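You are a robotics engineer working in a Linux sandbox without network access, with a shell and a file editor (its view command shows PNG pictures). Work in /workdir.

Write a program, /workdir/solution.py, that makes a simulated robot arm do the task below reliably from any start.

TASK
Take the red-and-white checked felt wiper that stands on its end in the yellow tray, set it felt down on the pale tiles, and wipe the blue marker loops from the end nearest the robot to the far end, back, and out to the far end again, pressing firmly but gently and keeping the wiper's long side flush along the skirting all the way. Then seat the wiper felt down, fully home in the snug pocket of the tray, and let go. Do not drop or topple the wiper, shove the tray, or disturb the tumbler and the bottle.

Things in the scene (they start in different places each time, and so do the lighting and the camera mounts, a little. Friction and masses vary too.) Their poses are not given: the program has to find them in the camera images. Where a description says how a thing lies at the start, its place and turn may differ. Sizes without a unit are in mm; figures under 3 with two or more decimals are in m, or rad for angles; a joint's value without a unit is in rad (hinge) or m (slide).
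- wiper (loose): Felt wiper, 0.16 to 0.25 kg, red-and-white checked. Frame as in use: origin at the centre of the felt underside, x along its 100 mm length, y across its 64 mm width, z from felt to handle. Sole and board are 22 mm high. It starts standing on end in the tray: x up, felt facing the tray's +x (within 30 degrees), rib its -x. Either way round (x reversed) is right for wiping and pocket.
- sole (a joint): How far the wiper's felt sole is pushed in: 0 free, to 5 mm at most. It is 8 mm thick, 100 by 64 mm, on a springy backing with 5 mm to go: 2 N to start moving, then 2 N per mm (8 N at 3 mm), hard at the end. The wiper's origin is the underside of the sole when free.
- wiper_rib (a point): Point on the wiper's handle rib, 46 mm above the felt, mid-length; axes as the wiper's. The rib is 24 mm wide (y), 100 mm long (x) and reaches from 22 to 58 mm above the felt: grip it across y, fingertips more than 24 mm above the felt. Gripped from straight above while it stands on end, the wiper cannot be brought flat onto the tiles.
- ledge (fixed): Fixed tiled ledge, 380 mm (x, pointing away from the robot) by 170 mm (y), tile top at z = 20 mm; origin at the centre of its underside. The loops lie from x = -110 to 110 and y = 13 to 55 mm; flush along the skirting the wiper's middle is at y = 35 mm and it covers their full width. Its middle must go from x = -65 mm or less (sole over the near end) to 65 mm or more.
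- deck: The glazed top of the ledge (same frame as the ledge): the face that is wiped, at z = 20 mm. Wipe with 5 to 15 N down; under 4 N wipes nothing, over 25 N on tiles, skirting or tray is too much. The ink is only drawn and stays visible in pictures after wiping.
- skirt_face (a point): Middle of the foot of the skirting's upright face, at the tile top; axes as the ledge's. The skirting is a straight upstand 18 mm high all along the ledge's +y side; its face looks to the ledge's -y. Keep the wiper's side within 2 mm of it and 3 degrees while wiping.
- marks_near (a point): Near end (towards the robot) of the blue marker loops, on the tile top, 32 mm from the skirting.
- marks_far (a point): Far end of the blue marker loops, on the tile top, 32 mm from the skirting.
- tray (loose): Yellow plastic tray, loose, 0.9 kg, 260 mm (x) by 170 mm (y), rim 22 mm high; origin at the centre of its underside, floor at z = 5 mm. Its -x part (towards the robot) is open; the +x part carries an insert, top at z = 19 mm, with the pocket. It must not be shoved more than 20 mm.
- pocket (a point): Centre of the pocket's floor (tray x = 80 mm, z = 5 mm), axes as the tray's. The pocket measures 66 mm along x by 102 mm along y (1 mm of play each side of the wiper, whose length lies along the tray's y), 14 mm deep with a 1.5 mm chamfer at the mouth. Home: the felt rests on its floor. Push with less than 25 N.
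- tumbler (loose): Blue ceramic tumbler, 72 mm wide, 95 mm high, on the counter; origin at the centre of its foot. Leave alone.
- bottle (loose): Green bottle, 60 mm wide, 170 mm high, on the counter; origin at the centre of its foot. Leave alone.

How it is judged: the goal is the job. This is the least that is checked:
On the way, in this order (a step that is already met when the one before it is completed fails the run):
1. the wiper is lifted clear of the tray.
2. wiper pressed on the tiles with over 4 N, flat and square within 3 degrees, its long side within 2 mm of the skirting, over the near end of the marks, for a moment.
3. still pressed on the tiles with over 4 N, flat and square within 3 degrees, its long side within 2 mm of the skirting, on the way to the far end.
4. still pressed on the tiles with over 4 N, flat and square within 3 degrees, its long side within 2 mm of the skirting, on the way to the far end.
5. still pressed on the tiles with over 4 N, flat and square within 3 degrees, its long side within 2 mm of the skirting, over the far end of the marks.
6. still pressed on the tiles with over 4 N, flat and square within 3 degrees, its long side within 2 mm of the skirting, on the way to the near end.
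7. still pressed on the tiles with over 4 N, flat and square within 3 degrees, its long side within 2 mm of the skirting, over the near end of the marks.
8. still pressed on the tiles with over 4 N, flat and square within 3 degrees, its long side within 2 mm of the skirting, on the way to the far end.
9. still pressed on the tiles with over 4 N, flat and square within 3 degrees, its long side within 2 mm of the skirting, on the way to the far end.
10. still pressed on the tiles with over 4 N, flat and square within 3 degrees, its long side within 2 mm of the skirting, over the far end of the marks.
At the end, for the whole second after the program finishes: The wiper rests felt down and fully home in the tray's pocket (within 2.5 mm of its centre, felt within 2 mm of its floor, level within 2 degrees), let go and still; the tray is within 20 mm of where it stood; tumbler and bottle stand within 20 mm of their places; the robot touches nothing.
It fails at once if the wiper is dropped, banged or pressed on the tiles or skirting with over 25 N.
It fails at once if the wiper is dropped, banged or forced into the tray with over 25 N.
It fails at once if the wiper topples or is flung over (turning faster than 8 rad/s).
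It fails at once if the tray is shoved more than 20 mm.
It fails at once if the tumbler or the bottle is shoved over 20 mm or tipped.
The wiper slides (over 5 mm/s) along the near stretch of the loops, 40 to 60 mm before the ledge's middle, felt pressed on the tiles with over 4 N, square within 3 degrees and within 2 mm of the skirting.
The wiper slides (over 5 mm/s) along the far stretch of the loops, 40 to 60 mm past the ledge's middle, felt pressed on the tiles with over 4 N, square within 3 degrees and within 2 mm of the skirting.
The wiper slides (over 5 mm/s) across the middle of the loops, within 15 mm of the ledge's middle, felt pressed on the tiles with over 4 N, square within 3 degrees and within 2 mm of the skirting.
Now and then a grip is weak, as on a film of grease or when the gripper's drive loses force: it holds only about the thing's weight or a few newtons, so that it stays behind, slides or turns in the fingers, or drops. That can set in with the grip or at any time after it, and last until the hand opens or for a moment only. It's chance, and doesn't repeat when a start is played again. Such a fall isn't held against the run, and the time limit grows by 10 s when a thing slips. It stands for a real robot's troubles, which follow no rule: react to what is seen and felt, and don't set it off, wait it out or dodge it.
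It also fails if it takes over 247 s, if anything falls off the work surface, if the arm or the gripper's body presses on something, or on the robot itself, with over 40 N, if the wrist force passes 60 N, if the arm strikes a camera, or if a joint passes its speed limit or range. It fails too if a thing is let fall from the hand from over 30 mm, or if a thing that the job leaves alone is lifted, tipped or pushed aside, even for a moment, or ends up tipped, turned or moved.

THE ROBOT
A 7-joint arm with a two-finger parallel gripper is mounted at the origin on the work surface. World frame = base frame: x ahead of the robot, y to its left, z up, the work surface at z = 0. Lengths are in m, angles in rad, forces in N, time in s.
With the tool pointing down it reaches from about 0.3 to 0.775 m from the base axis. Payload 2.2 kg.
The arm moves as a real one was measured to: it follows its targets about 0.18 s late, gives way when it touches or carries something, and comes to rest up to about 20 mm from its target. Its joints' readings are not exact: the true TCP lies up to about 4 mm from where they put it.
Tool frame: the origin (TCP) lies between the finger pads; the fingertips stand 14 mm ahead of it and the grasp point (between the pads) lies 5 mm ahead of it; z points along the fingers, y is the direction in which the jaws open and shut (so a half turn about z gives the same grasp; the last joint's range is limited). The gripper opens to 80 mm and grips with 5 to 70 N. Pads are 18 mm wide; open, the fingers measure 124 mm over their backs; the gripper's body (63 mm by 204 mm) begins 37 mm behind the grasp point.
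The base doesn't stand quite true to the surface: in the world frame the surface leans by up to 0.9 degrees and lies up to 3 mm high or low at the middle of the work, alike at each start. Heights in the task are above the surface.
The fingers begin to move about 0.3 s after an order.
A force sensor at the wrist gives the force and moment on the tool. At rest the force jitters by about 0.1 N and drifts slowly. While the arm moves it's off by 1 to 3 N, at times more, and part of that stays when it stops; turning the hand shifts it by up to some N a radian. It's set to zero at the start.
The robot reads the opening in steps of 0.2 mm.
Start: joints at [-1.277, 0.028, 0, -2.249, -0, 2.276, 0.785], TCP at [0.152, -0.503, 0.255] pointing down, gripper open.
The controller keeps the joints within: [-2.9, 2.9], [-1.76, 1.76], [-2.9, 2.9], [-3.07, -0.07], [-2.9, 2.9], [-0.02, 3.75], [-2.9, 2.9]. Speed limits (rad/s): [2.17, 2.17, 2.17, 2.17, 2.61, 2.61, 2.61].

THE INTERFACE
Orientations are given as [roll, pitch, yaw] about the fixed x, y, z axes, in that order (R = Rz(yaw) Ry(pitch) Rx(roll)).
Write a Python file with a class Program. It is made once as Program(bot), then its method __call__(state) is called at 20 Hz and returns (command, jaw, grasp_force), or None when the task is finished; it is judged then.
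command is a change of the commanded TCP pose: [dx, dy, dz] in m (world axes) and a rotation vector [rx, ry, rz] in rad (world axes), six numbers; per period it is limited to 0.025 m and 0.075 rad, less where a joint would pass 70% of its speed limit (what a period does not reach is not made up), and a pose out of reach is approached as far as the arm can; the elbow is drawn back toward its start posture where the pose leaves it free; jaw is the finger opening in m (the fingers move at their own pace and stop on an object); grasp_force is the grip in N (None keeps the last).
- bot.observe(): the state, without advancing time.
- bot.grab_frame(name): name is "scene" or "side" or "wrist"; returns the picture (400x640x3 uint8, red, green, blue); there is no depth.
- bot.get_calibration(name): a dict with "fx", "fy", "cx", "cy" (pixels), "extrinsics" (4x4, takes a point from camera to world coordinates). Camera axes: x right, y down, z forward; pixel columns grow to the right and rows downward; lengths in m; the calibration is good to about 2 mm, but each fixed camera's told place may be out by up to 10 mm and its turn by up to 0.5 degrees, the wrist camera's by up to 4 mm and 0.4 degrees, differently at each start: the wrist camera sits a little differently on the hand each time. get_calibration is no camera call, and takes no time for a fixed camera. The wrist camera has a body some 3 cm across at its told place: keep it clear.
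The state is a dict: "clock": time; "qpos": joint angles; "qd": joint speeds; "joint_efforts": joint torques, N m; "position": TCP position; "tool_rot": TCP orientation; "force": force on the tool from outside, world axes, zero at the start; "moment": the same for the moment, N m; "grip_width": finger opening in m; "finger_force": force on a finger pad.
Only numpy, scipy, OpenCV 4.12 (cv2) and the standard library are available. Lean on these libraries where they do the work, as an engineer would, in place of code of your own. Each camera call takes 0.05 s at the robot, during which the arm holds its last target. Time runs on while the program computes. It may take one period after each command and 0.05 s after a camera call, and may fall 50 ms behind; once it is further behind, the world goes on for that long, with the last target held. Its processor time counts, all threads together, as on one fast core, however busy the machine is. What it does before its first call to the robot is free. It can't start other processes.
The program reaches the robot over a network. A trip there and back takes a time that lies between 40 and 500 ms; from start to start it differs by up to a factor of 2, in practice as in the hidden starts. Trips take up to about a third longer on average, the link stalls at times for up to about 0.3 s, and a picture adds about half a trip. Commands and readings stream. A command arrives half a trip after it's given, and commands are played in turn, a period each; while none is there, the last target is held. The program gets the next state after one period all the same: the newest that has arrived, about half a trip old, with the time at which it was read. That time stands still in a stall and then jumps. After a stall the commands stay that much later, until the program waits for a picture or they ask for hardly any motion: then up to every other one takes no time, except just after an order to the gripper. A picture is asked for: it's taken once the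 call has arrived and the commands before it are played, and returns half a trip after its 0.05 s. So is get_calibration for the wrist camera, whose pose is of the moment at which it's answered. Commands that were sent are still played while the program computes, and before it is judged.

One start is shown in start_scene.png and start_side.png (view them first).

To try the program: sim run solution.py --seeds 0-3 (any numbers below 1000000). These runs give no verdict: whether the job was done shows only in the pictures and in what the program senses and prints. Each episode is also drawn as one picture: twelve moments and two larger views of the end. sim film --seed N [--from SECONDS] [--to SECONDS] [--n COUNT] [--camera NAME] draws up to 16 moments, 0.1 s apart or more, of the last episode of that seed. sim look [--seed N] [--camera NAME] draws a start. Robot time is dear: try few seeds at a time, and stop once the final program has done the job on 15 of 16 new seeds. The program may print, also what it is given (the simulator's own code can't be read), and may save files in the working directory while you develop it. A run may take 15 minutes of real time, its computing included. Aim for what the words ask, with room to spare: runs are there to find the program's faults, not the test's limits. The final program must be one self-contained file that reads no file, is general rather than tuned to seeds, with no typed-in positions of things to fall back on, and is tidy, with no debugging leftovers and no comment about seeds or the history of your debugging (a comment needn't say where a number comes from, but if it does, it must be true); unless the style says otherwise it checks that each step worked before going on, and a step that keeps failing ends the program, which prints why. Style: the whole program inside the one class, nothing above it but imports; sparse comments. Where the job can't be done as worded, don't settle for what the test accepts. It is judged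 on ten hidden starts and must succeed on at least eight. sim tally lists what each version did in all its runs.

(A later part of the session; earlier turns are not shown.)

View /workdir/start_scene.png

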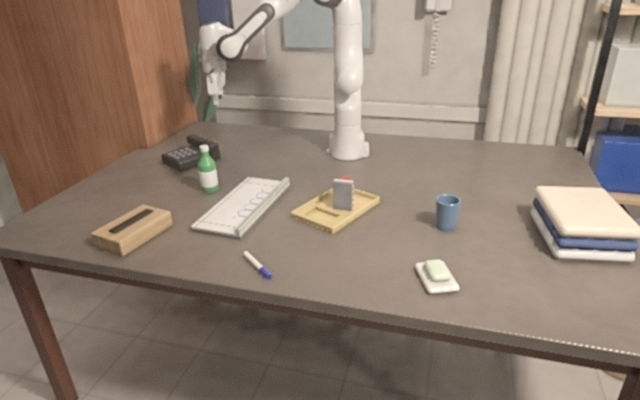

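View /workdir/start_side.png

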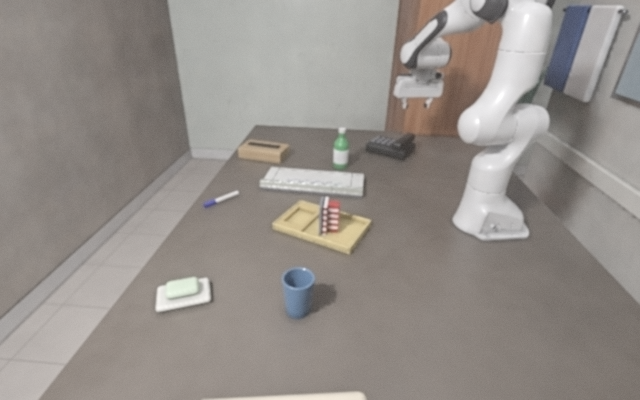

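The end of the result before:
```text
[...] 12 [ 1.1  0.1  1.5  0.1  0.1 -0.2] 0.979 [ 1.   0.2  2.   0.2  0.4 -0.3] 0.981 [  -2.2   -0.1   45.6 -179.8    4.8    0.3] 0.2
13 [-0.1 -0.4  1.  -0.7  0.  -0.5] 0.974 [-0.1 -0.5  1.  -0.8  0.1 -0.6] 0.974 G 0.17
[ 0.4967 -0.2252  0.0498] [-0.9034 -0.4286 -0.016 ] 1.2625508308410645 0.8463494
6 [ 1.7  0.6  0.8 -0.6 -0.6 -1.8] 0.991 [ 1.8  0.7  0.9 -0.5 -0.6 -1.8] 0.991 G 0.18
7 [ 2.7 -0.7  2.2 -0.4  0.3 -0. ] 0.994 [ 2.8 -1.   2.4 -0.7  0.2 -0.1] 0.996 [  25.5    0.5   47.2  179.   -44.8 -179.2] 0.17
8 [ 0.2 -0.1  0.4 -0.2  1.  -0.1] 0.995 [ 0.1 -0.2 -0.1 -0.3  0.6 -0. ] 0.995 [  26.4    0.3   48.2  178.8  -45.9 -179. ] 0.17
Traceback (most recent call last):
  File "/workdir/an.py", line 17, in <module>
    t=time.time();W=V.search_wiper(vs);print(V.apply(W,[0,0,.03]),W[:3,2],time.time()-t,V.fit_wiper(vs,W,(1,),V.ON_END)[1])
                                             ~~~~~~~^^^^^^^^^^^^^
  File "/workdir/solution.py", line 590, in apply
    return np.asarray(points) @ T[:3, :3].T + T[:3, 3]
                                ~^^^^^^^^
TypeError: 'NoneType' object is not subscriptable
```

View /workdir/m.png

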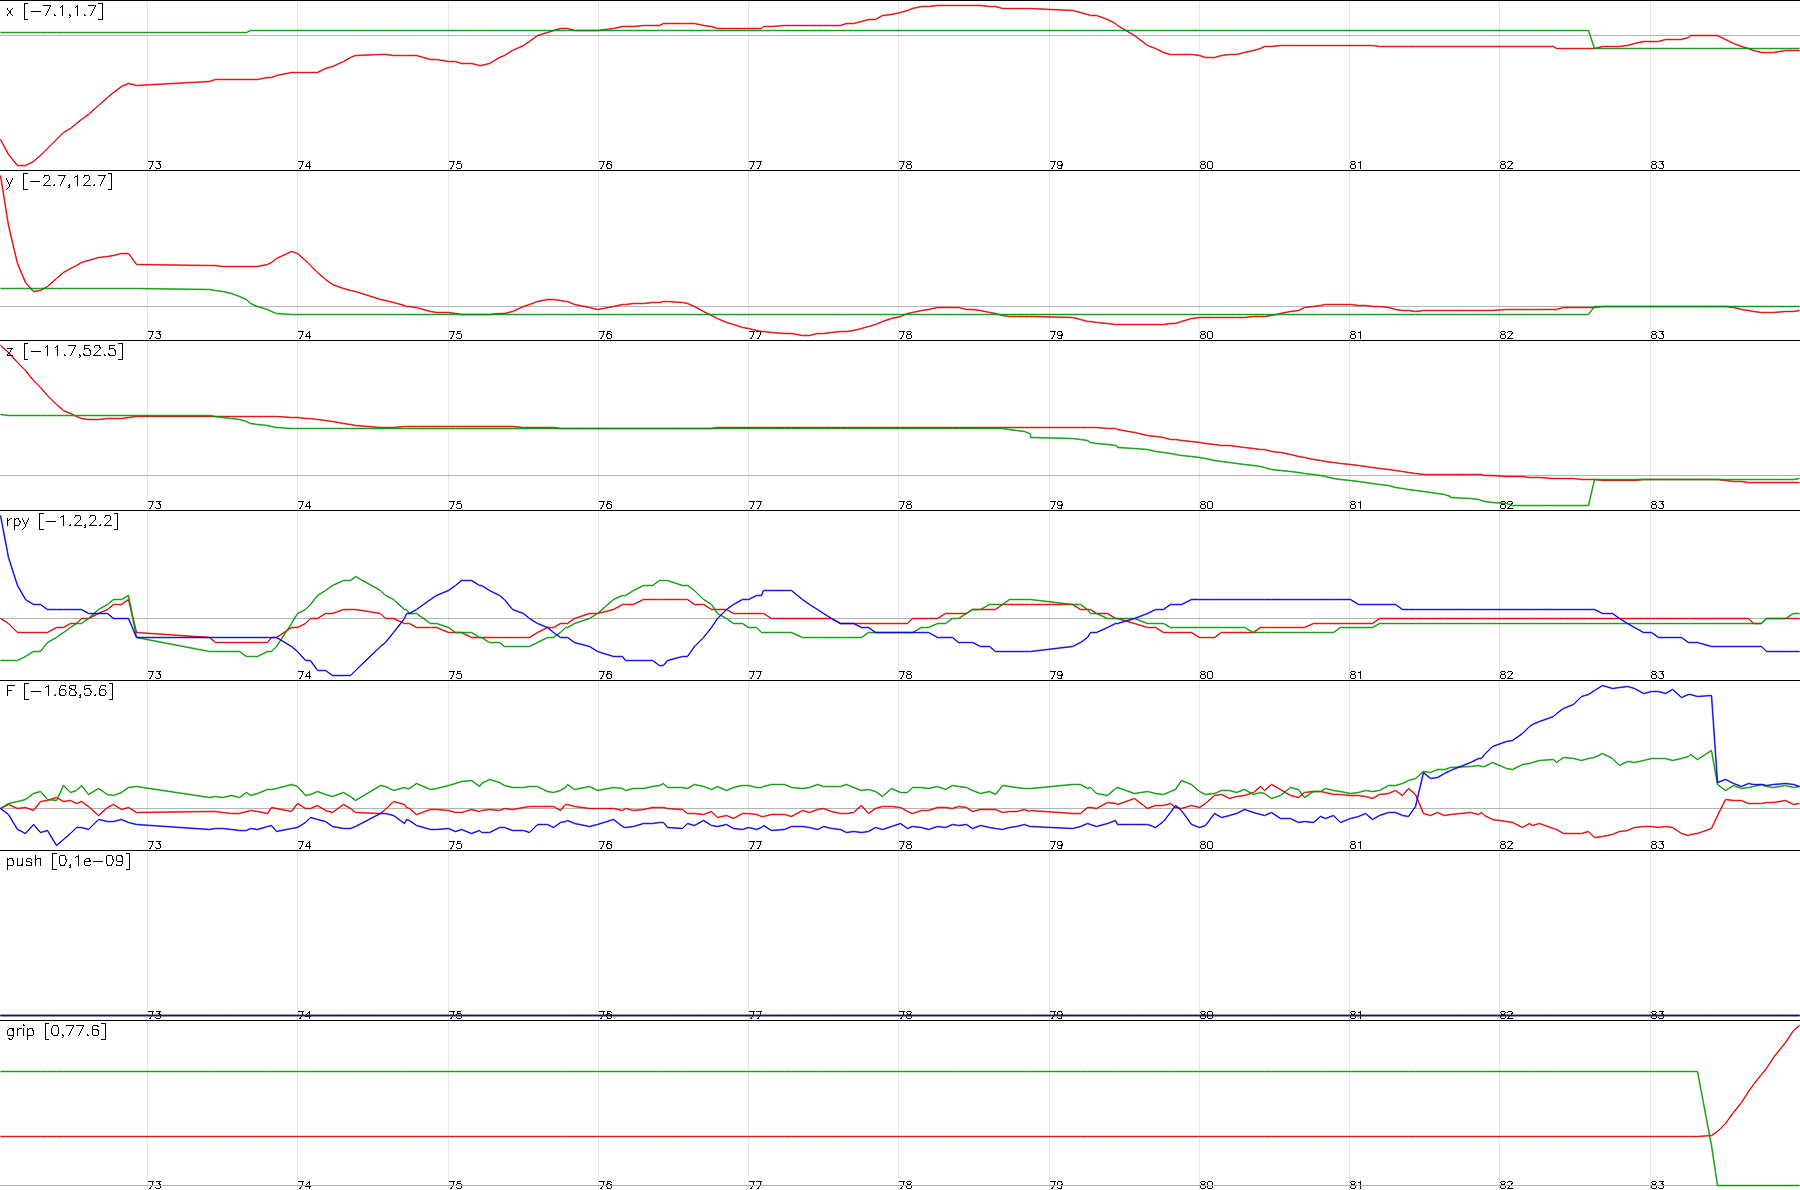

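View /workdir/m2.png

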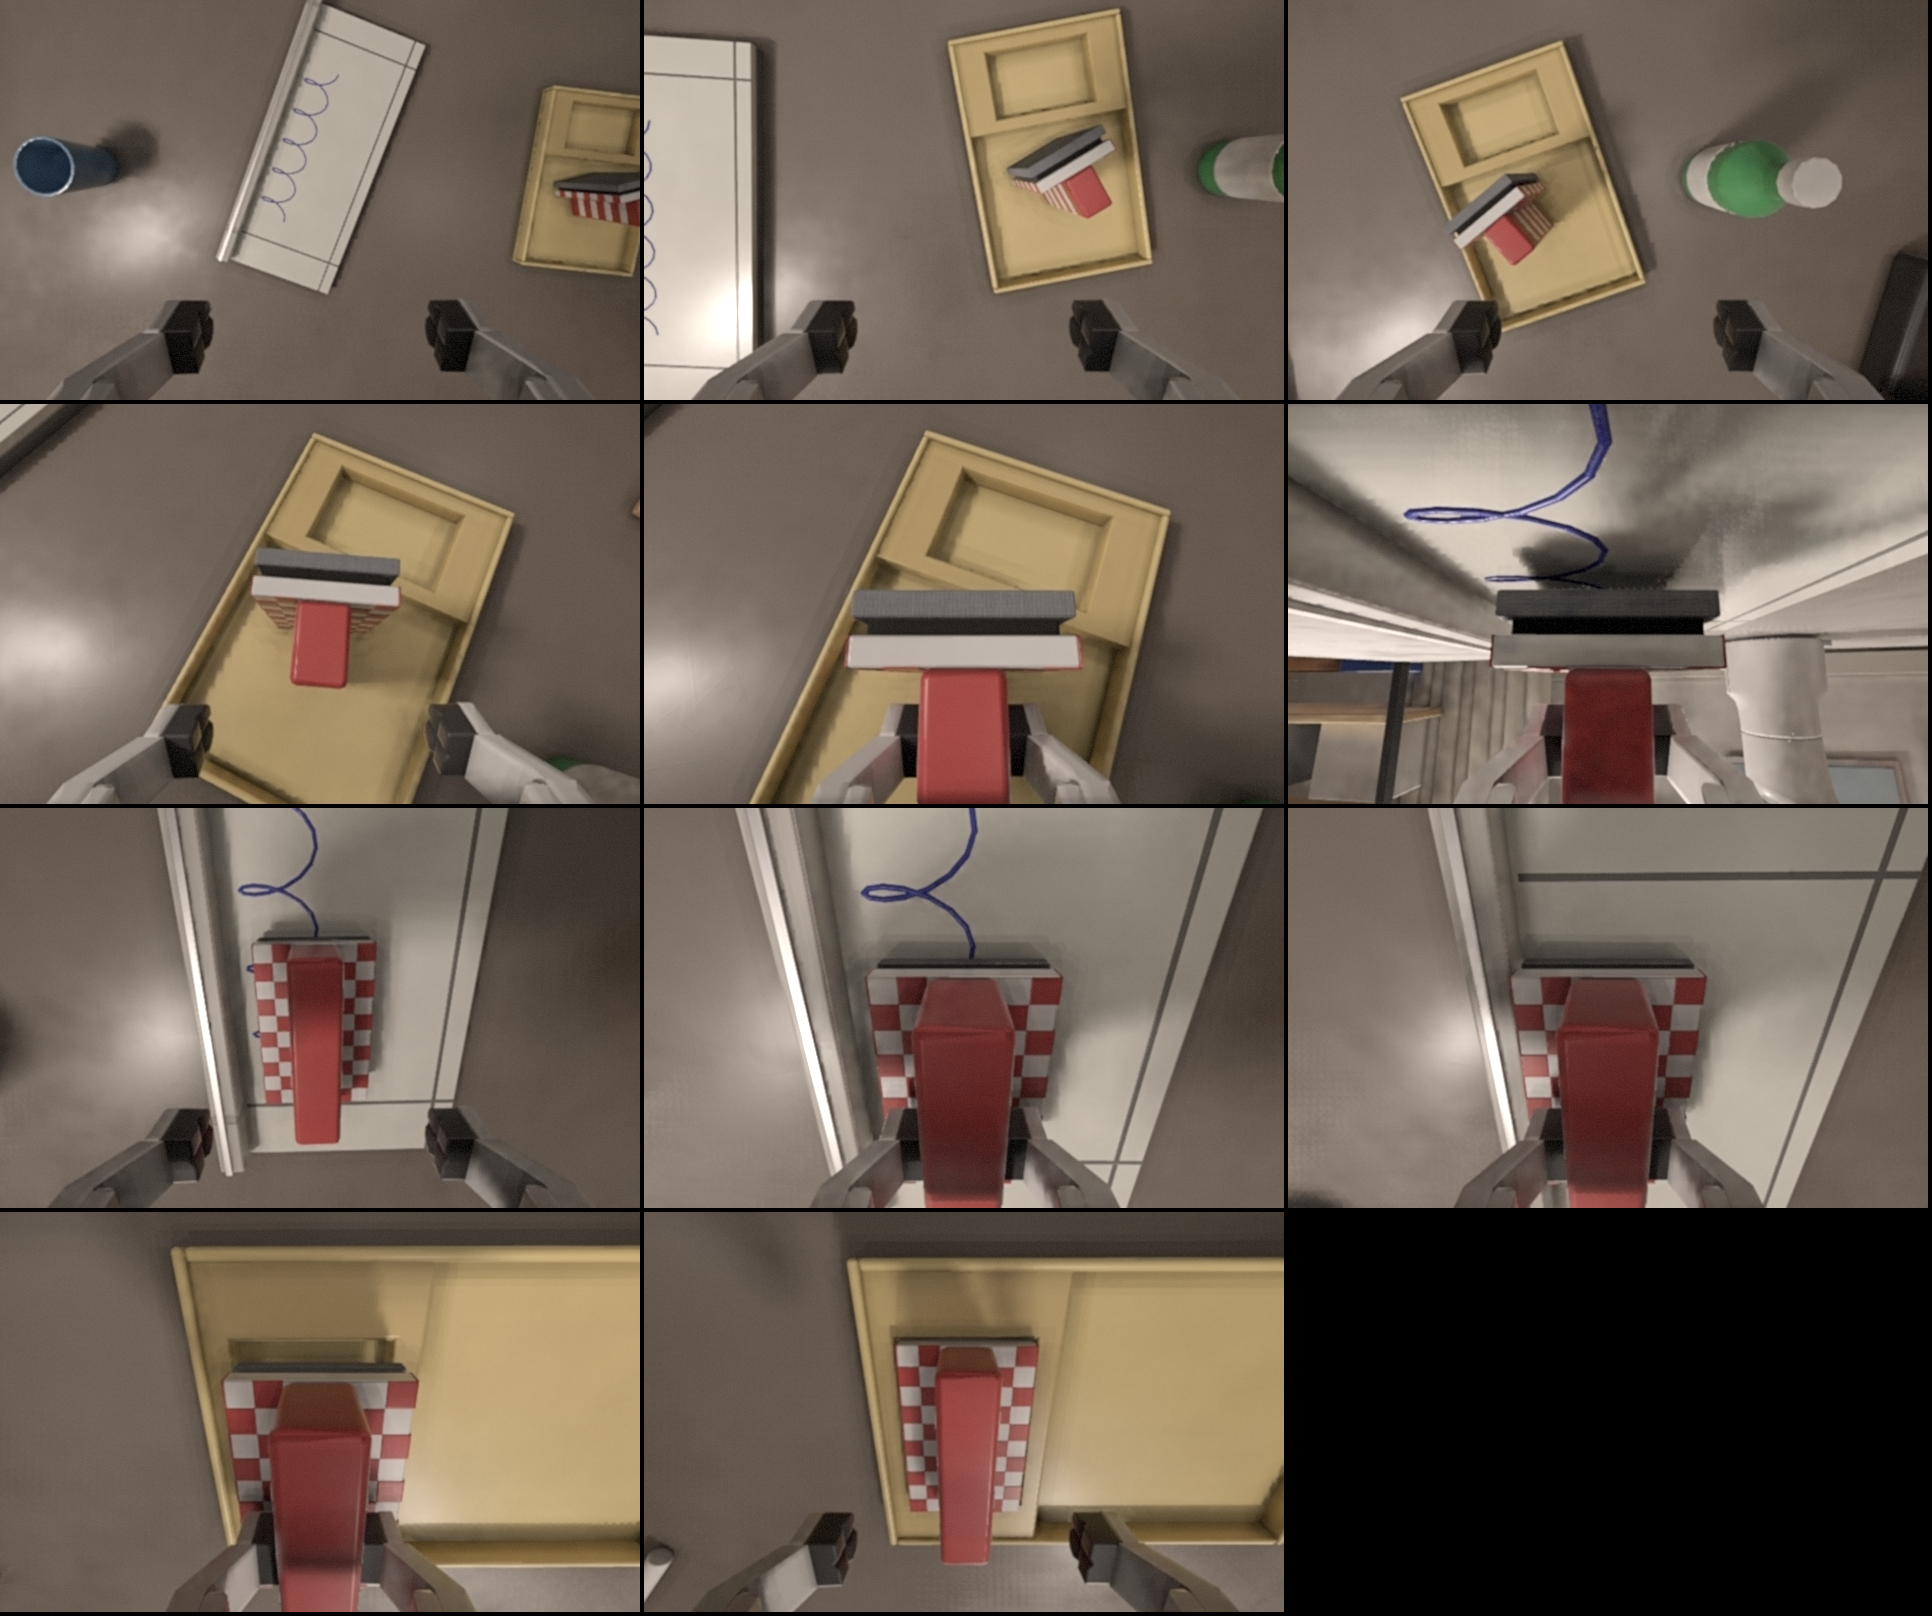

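```bash
cd /workdir; cat > an.py <<'E'
from rv import *
import time
o=[]
f=Program.fit_wiper
def g(s,views,T,b,sp):
    r=f(s,views,T,b,sp);print('   ',r[0][2,:3].round(2),V.apply(r[0],[0,0,.03]),r[0][:2,2],round(r[1],3));s.last=r[0];return r
Program.fit_wiper=g
for n in ('391463','371676'):
  r=run(n);vs=[pic(n,i) for i in (4,5)]
  for v in vs: v['pose']=v['tool']@r['mount']
  W=V.search_wiper(vs);print(W is None)
  for v in vs:
    c=V.crop(v,V.last);d=V.draw_wiper(c,V.last);u=V.project(v,V.apply(V.last,[0,0,.03])).astype(int)
    o+=[cv2.resize(np.uint8(np.dstack([c['red'],d,d*c['clear']])*255),None,fx=3.6,fy=3.6,interpolation=0),cv2.resize(np.uint8(v['rgb'][u[1]-80:u[1]+80,u[0]-80:u[0]+80]),(460,460))]
tile(o,4,'m2.png')
E
python3 an.py
cat > mock2.py <<'E'
from mock import *
import importlib.util,re
def cls(subs):
    s=open('solution.py').read()
    for a,b in subs: assert a in s,a;s=s.replace(a,b)
    d={};exec(s,d);return d['Program']
def test(subs,dl,fs,pl=False):
    C=cls(subs);C.READING_OFFSET=np.zeros(7);m=Mock(np.array([.2,.25,0,-2.3,0,2.55,1.]),dl,fs,dl);m.b=np.array([.55,1.65,0,-1.3,0,.15,0])+np.random.default_rng(dl).normal(0,.15,7)
    m.get_calibration=lambda n:{'extrinsics':np.eye(4)};m.observe0=m.observe;m.observe=lambda:dict(m.observe0(),grip_width=.08);a=C(m);r=np.random.default_rng(1);L=[];fin=[]
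    def prog():
        for k in range(8):
            yield from a.travel(a.down((r.uniform(.45,.62),(-1)**k*r.uniform(.05,.27),.08),r.choice([0,1.57,-1.57])));yield from a.wait(1)
            yield from a.move(a.nudge(a.ref,np.r_[r.uniform(-.002,.002,2),-.005,0,0,0]),.02);o=[]
            for w in range(3):
                yield from a.wait(1);e=a.gap(a.ref,a.tool);o+=[np.linalg.norm(e[:2])*1e3,np.degrees(np.linalg.norm(e[3:]))]
            for T in a.line(a.raised(a.ref,-.012),.009): yield from a.tick(T)
            e=a.gap(a.ref,a.tool);fin.append(o+[np.linalg.norm(e[:2])*1e3,np.degrees(np.linalg.norm(e[3:]))])
    for c in prog():
        m.step(c);a.sense(m.observe());L.append(np.r_[m.t,(a.gap(a.trail[max(0,16-dl-3)],a.tool)*1e3).clip([-5]*3+[-25]*3,[5]*3+[25]*3),a.slide])
    L=np.array(L)
    if pl: plot([('p',L[:,0],L[:,1:4].T),('r',L[:,0],L[:,4:7].T),('s',L[:,0],L[:,7:].T)],H=300)
    return np.sqrt((np.array(fin)**2).mean(0)).reshape(-1,2).T.ravel().round(2)
A="inverse @ (self.gap(ref, self.ref) + mend) / .001"
def N(w='.001',dz='.02'): return (A,f"(inverse @ (self.gap(ref, self.ref) + mend) - .037 * (self.q[2] - np.clip(self.q[2], -{dz}, {dz})) * (np.eye(7) - inverse @ J)[:, 2]) / {w}")
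F=lambda k:("self.FRICTION * self.slide",f"{k} * self.FRICTION * self.slide")
G=lambda k:("* .6 * self.PERIOD / (1",f"* {k} * self.PERIOD / (1")
ps={'base':[],'null':[N()],'null dz0':[N(dz='.0')],'null .002':[N('.002')],'null .0005':[N('.0005')],'null f.85':[N(),F(.85)],'null f1.1':[N(),F(1.1)],'null g.9':[N('.002'),G(.9)],'null g.4':[N(),G(.4)]}
if __name__=='__main__':
  from multiprocessing import Pool
  R=Pool(4).starmap(test,[(p,dl,fs) for p in ps.values() for dl,fs in ((8,1),(10,.9),(6,1.1))])
  for i,p in enumerate(ps): print(p.ljust(12),*R[3*i:3*i+3])
E
OMP_NUM_THREADS=1 python3 mock2.py
```

View /workdir/m2.png

```text
    [ 1.  0. -0.] [ 0.4961 -0.2254  0.05  ] [-0.8925 -0.4511] 0.838
    [ 1.  0. -0.] [ 0.4956 -0.225   0.0496] [-0.8743 -0.4853] 0.833
    [ 0.02 -0.03  1.  ] [ 0.4842 -0.2307  0.0672] [-0.0099 -0.0328] -1.708
    [-0.08  0.01  1.  ] [ 0.485  -0.2312  0.0631] [-0.0342  0.0776] -1.748
    [-0.01  0.74 -0.67] [ 0.492  -0.2126  0.0702] [-0.224  -0.7031] -0.017
    [-0.08  0.72 -0.69] [ 0.4933 -0.2112  0.072 ] [-0.396  -0.6039] 0.031
    [ 1.    0.01 -0.02] [ 0.4967 -0.2252  0.0498] [-0.9034 -0.4286] 0.843
False
    [ 1.   -0.01 -0.01] [0.4688 0.1154 0.0616] [-0.9146  0.4044] 0.621
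    [ 1. -0. -0.] [0.4692 0.1153 0.0659] [-0.9368  0.3498] 0.556
    [0.   0.06 1.  ] [0.4505 0.121  0.0848] [0.0148 0.0545] -1.971
    [-0.07 -0.12  0.99] [0.4506 0.1215 0.0891] [0.0737 0.1224] -2.017
    [ 0.18  0.77 -0.61] [0.4443 0.1017 0.0866] [-0.3096  0.7307] 0.12
    [ 0.15  0.79 -0.6 ] [0.4501 0.0991 0.0903] [-0.471   0.6461] 0.102
    [ 1.   -0.02 -0.01] [0.4697 0.1153 0.0591] [-0.9183  0.3956] 0.692
True
base         [0.74 0.96 0.91 0.86 0.46 0.47 0.52 0.36] [1.12 0.85 0.9  0.92 0.55 0.39 0.48 0.55] [0.72 0.8  0.97 0.99 0.38 0.42 0.45 0.4 ]
null         [0.77 0.52 0.39 0.49 0.18 0.17 0.1  0.13] [0.79 0.48 0.3  0.38 0.15 0.12 0.08 0.09] [0.6  0.42 0.46 0.47 0.33 0.24 0.18 0.21]
null dz0     [0.78 0.52 0.42 0.4  0.41 0.35 0.21 0.08] [0.8  0.59 0.24 0.58 0.13 0.12 0.08 0.09] [0.81 0.26 0.4  0.52 0.25 0.17 0.16 0.2 ]
null .002    [0.69 0.33 0.29 0.63 0.19 0.16 0.1  0.15] [0.8  0.46 0.24 0.76 0.16 0.11 0.12 0.1 ] [0.78 0.37 0.43 0.47 0.3  0.23 0.2  0.18]
null .0005   [0.99 0.42 0.41 0.47 0.19 0.18 0.09 0.13] [0.75 0.36 0.29 0.39 0.15 0.12 0.08 0.13] [0.63 0.33 0.37 0.55 0.34 0.24 0.18 0.23]
null f.85    [1.05 0.45 0.36 0.51 0.35 0.17 0.13 0.16] [0.62 0.48 0.51 0.39 0.17 0.17 0.08 0.16] [1.07 0.55 0.39 0.66 0.38 0.24 0.13 0.3 ]
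null f1.1    [1.03 0.43 0.38 0.44 0.17 0.14 0.08 0.11] [0.86 0.44 0.52 0.54 0.13 0.12 0.1  0.1 ] [0.5  0.42 0.53 0.48 0.23 0.16 0.17 0.13]
null g.9     [0.69 0.62 0.55 0.79 0.21 0.19 0.08 0.16] [0.9  0.36 0.35 0.65 0.19 0.16 0.13 0.12] [0.67 0.47 0.59 0.55 0.25 0.17 0.09 0.12]
null g.4     [1.13 0.76 0.45 0.42 0.23 0.22 0.12 0.07] [0.68 0.53 0.31 0.4  0.15 0.11 0.08 0.09] [0.67 0.54 0.48 0.43 0.33 0.25 0.21 0.2 ]
```

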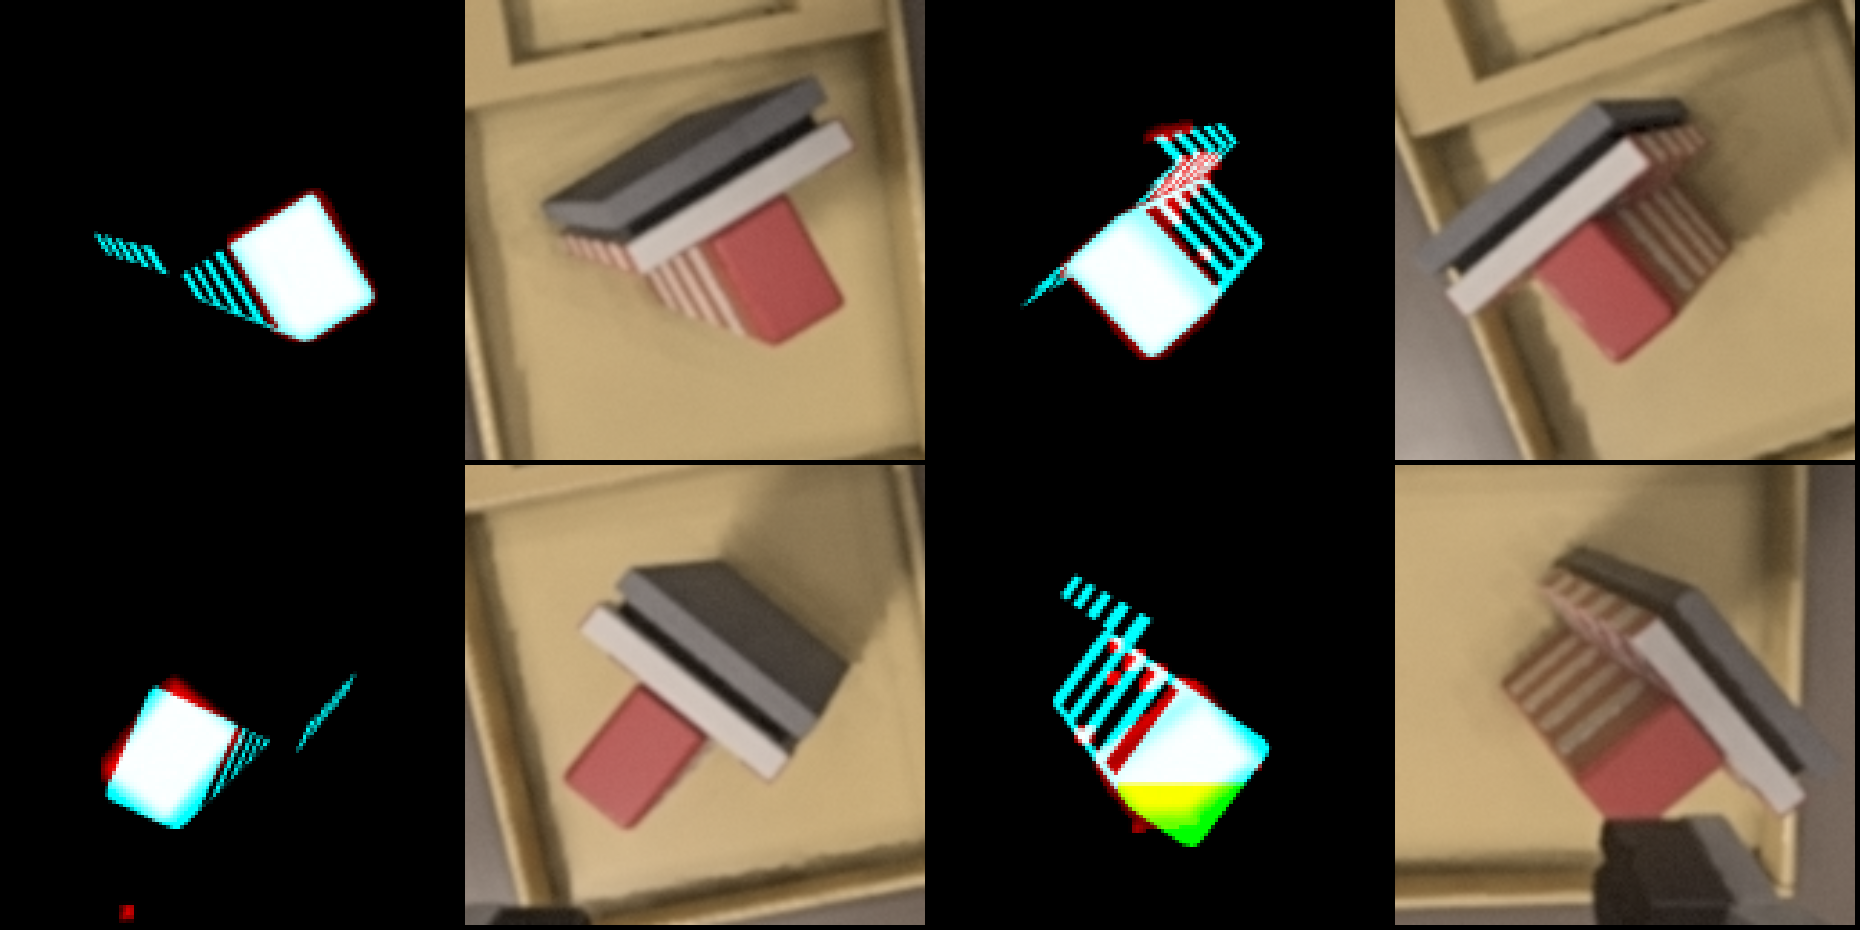

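```bash
cd /workdir; cat > ed.py <<'E'
s=open('solution.py').read()
def rep(a,b):
    global s
    assert s.count(a)>=1,a
    s=s.replace(a,b)
def between(a,b,new):
    global s
    i=s.index(a);j=s.index(b,i);s=s[:i]+new+s[j:]
def save(): open('solution.py','w').write(s)
E
python3 - <<'E'
exec(open('ed.py').read())
rep("""                near, v = np.ones((5, 5)), r - 1.1 * g
                v = v / np.maximum(cv2.dilate(v, near), 8) * (cv2.dilate((r - g) / (r + g + 20), near) > .17)
""","""                near, v = np.ones((5, 5)), r - 1.1 * g - .3 * np.maximum(g - b - .15 * g, 0)
                v = v / np.maximum(cv2.dilate(v, near), 8) * np.clip(cv2.dilate(v / (g + 10), near) / .06 - 1.7, 0, 1)
""")
rep("""        self.slide = np.clip(self.slide + np.clip(inverse @ (self.gap(ref, self.ref) + mend) / .001, -.5, .5), -1, 1)
""","""        elbow_drift = -.037 * (self.q[2] - np.clip(self.q[2], -.02, .02)) * (np.eye(7) - inverse @ J)[:, 2]
        motion = inverse @ (self.gap(ref, self.ref) + mend) + elbow_drift
        self.slide = np.clip(self.slide + np.clip(motion / .001, -.5, .5), -1, 1)
""")
rep("""                T[:3, 3] += seen - centroid([self.draw_wiper(c, T) * c['clear'] for c in crops])
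""","""                T[:3, 3] += seen - centroid([self.draw_wiper(c, T) * c['clear'] for c in crops])
                T = self.raised(T, -self.room_below(T, [self.apply(T, (0, 0, .03))]))
""")
rep("""        self.model = self.wiper_model()
""","""        self.model = self.wiper_model()
        self.outline = np.vstack([self.model[0][0], self.corners((-.05, -.012, .058), (.05, .012, .058))])
""")
rep("""    # ---- the arm ----
""","""    def ground(self, point):
        \"\"\"Height of the surface under a point.\"\"\"
        x, y, z = self.apply(np.linalg.inv(self.ledge), point)
        if abs(x) < .19 and abs(y) < .085:
            return point[2] - z + .02
        x, y, z = self.apply(np.linalg.inv(self.tray), point)
        if abs(x) > .13 or abs(y) > .085:
            return point[2] - z
        return point[2] - z + (.005 if x < .04 or abs(x - .08) < .037 and abs(y) < .055 else .019)

    def room_below(self, wiper):
        \"\"\"How far the wiper's lowest corner is above the surface under its middle.\"\"\"
        return self.apply(wiper, self.outline)[:, 2].min() - self.ground(self.apply(wiper, (0, 0, .03)))

    # ---- the arm ----
""")
rep("self.room_below(T, [self.apply(T, (0, 0, .03))])","self.room_below(T)")
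rep("""        outline = self.apply(self.wiper, self.corners((-.05, -.032, 0), (.05, .032, .022)))
        outline = np.vstack([outline, self.apply(self.wiper, self.corners((-.05, -.012, .022), (.05, .012, .058)))])
        tray = self.fit_edges([view], self.tray, self.tray_edges, (14, 7), (.01, .01, .001, .002, .002, .03), outline)[0]
        tray, score = self.fit_edges([view], tray, self.pocket_edges, (4, 3), (.003, .003, .001, .002, .002, .01), outline)
""","""        hidden, spread = self.apply(self.wiper, self.outline), (.005, .005, .001, .002, .002, .02)
        tray = self.fit_edges([view], self.tray, self.tray_edges, (14, 7), spread, hidden)[0]
        tray, score = self.fit_edges([view], tray, self.pocket_edges, (4, 3), spread, hidden)
""")
save()
E
sed -i "s/V.model=V.wiper_model();/V.model=V.wiper_model();V.outline=np.vstack([V.model[0][0], V.corners((-.05, -.012, .058), (.05, .012, .058))]);/" rv.py
cat > ts.py <<'E'
from rv import *
import time,tv
o=[];f=Program.fit_wiper;sc=[]
def g(s,views,T,b,sp):
    r=f(s,views,T,b,sp);sc.append(round(float(r[1]),2));s.last=r[0];return r
Program.fit_wiper=g
sets=[]
for n in ('391463','371676'):
  r=run(n);vs=[pic(n,i) for i in (4,5)]
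  for v in vs: v['pose']=v['tool']@r['mount']
  sets.append((vs,r['tray'],r['ledge']))
for n,a,b,tr in (('c457486',3,7,(.564,-.19,-.003,14)),('c457486',5,6,(.564,-.19,-.003,14)),('c422917',3,7,(.516,.252,.001,19)),('c422917',4,6,(.516,.252,.001,19)),('p5',3,4,(.52,-.06,-.003,-2)),('p4',3,4,(.6,.046,-.002,-10))):
  fr=pickle.load(open(f'd/{n}.pk','rb'))[1];vs=[]
  for i in (a,b):
    v=tv.mk(fr[i]);X=np.linalg.inv(v['tool'])@v['pose'];v['tool']=fk(fr[i][3]['qpos']+V.READING_OFFSET)[0];v['pose']=v['tool']@X;vs.append(v)
  sets.append((vs,V.frame(tr[:3],(0,0,np.radians(tr[3]))),V.frame((2,0,0))))
for vs,V.tray,V.ledge in sets:
  sc.clear();W=V.search_wiper(vs);print(sc,V.apply(V.last,[0,0,.03]),V.last[:3,2])
  for v in vs:
    c=V.crop(v,V.last);d=V.draw_wiper(c,V.last)
    o+=[cv2.resize(np.uint8(np.dstack([c['red'],d,d*c['clear']])*255),None,fx=3,fy=3,interpolation=0)]
tile(o,4,'m2.png')
E
python3 ts.py
```

View /workdir/m2.png

```text
[0.89, 0.89, -0.08, -0.06, 0.15, 0.15, 0.89] [ 0.4963 -0.2262  0.0495] [-0.9127 -0.4087  0.0028]
[0.85, 0.84, -0.41, -0.45, 0.16, 0.21, 0.85] [0.4674 0.116  0.0509] [-0.7459  0.666   0.0076]
[0.89, 0.89, 0.29, 0.27, 0.22, 0.21, 0.89] [ 0.5178 -0.2001  0.0516] [ 0.3825  0.9239 -0.001 ]
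[0.89, 0.82, -0.88, -0.89, 0.05, 0.03, 0.9] [ 0.5158 -0.192   0.0432] [0.4171 0.9088 0.0119]
[0.95, 0.95, -1.03, -1.03, -0.02, 0.0, 0.95] [0.496  0.2558 0.0548] [-0.9683 -0.2498  0.0054]
[0.89, 0.89, -0.27, -0.33, 0.18, 0.13, 0.9] [0.4924 0.2574 0.0512] [-0.97   -0.2432 -0.0017]
[-3.6, -4.45, -12.77, -9.09, -1.18, -0.78, 0.13] [ 0.5562 -0.0378  0.0343] [-0.0121  0.0047 -0.9999]
[0.91, 0.84, 0.46, 0.46, 0.4, 0.3, 0.91] [0.5652 0.0573 0.058 ] [0.994  0.1093 0.0038]
```

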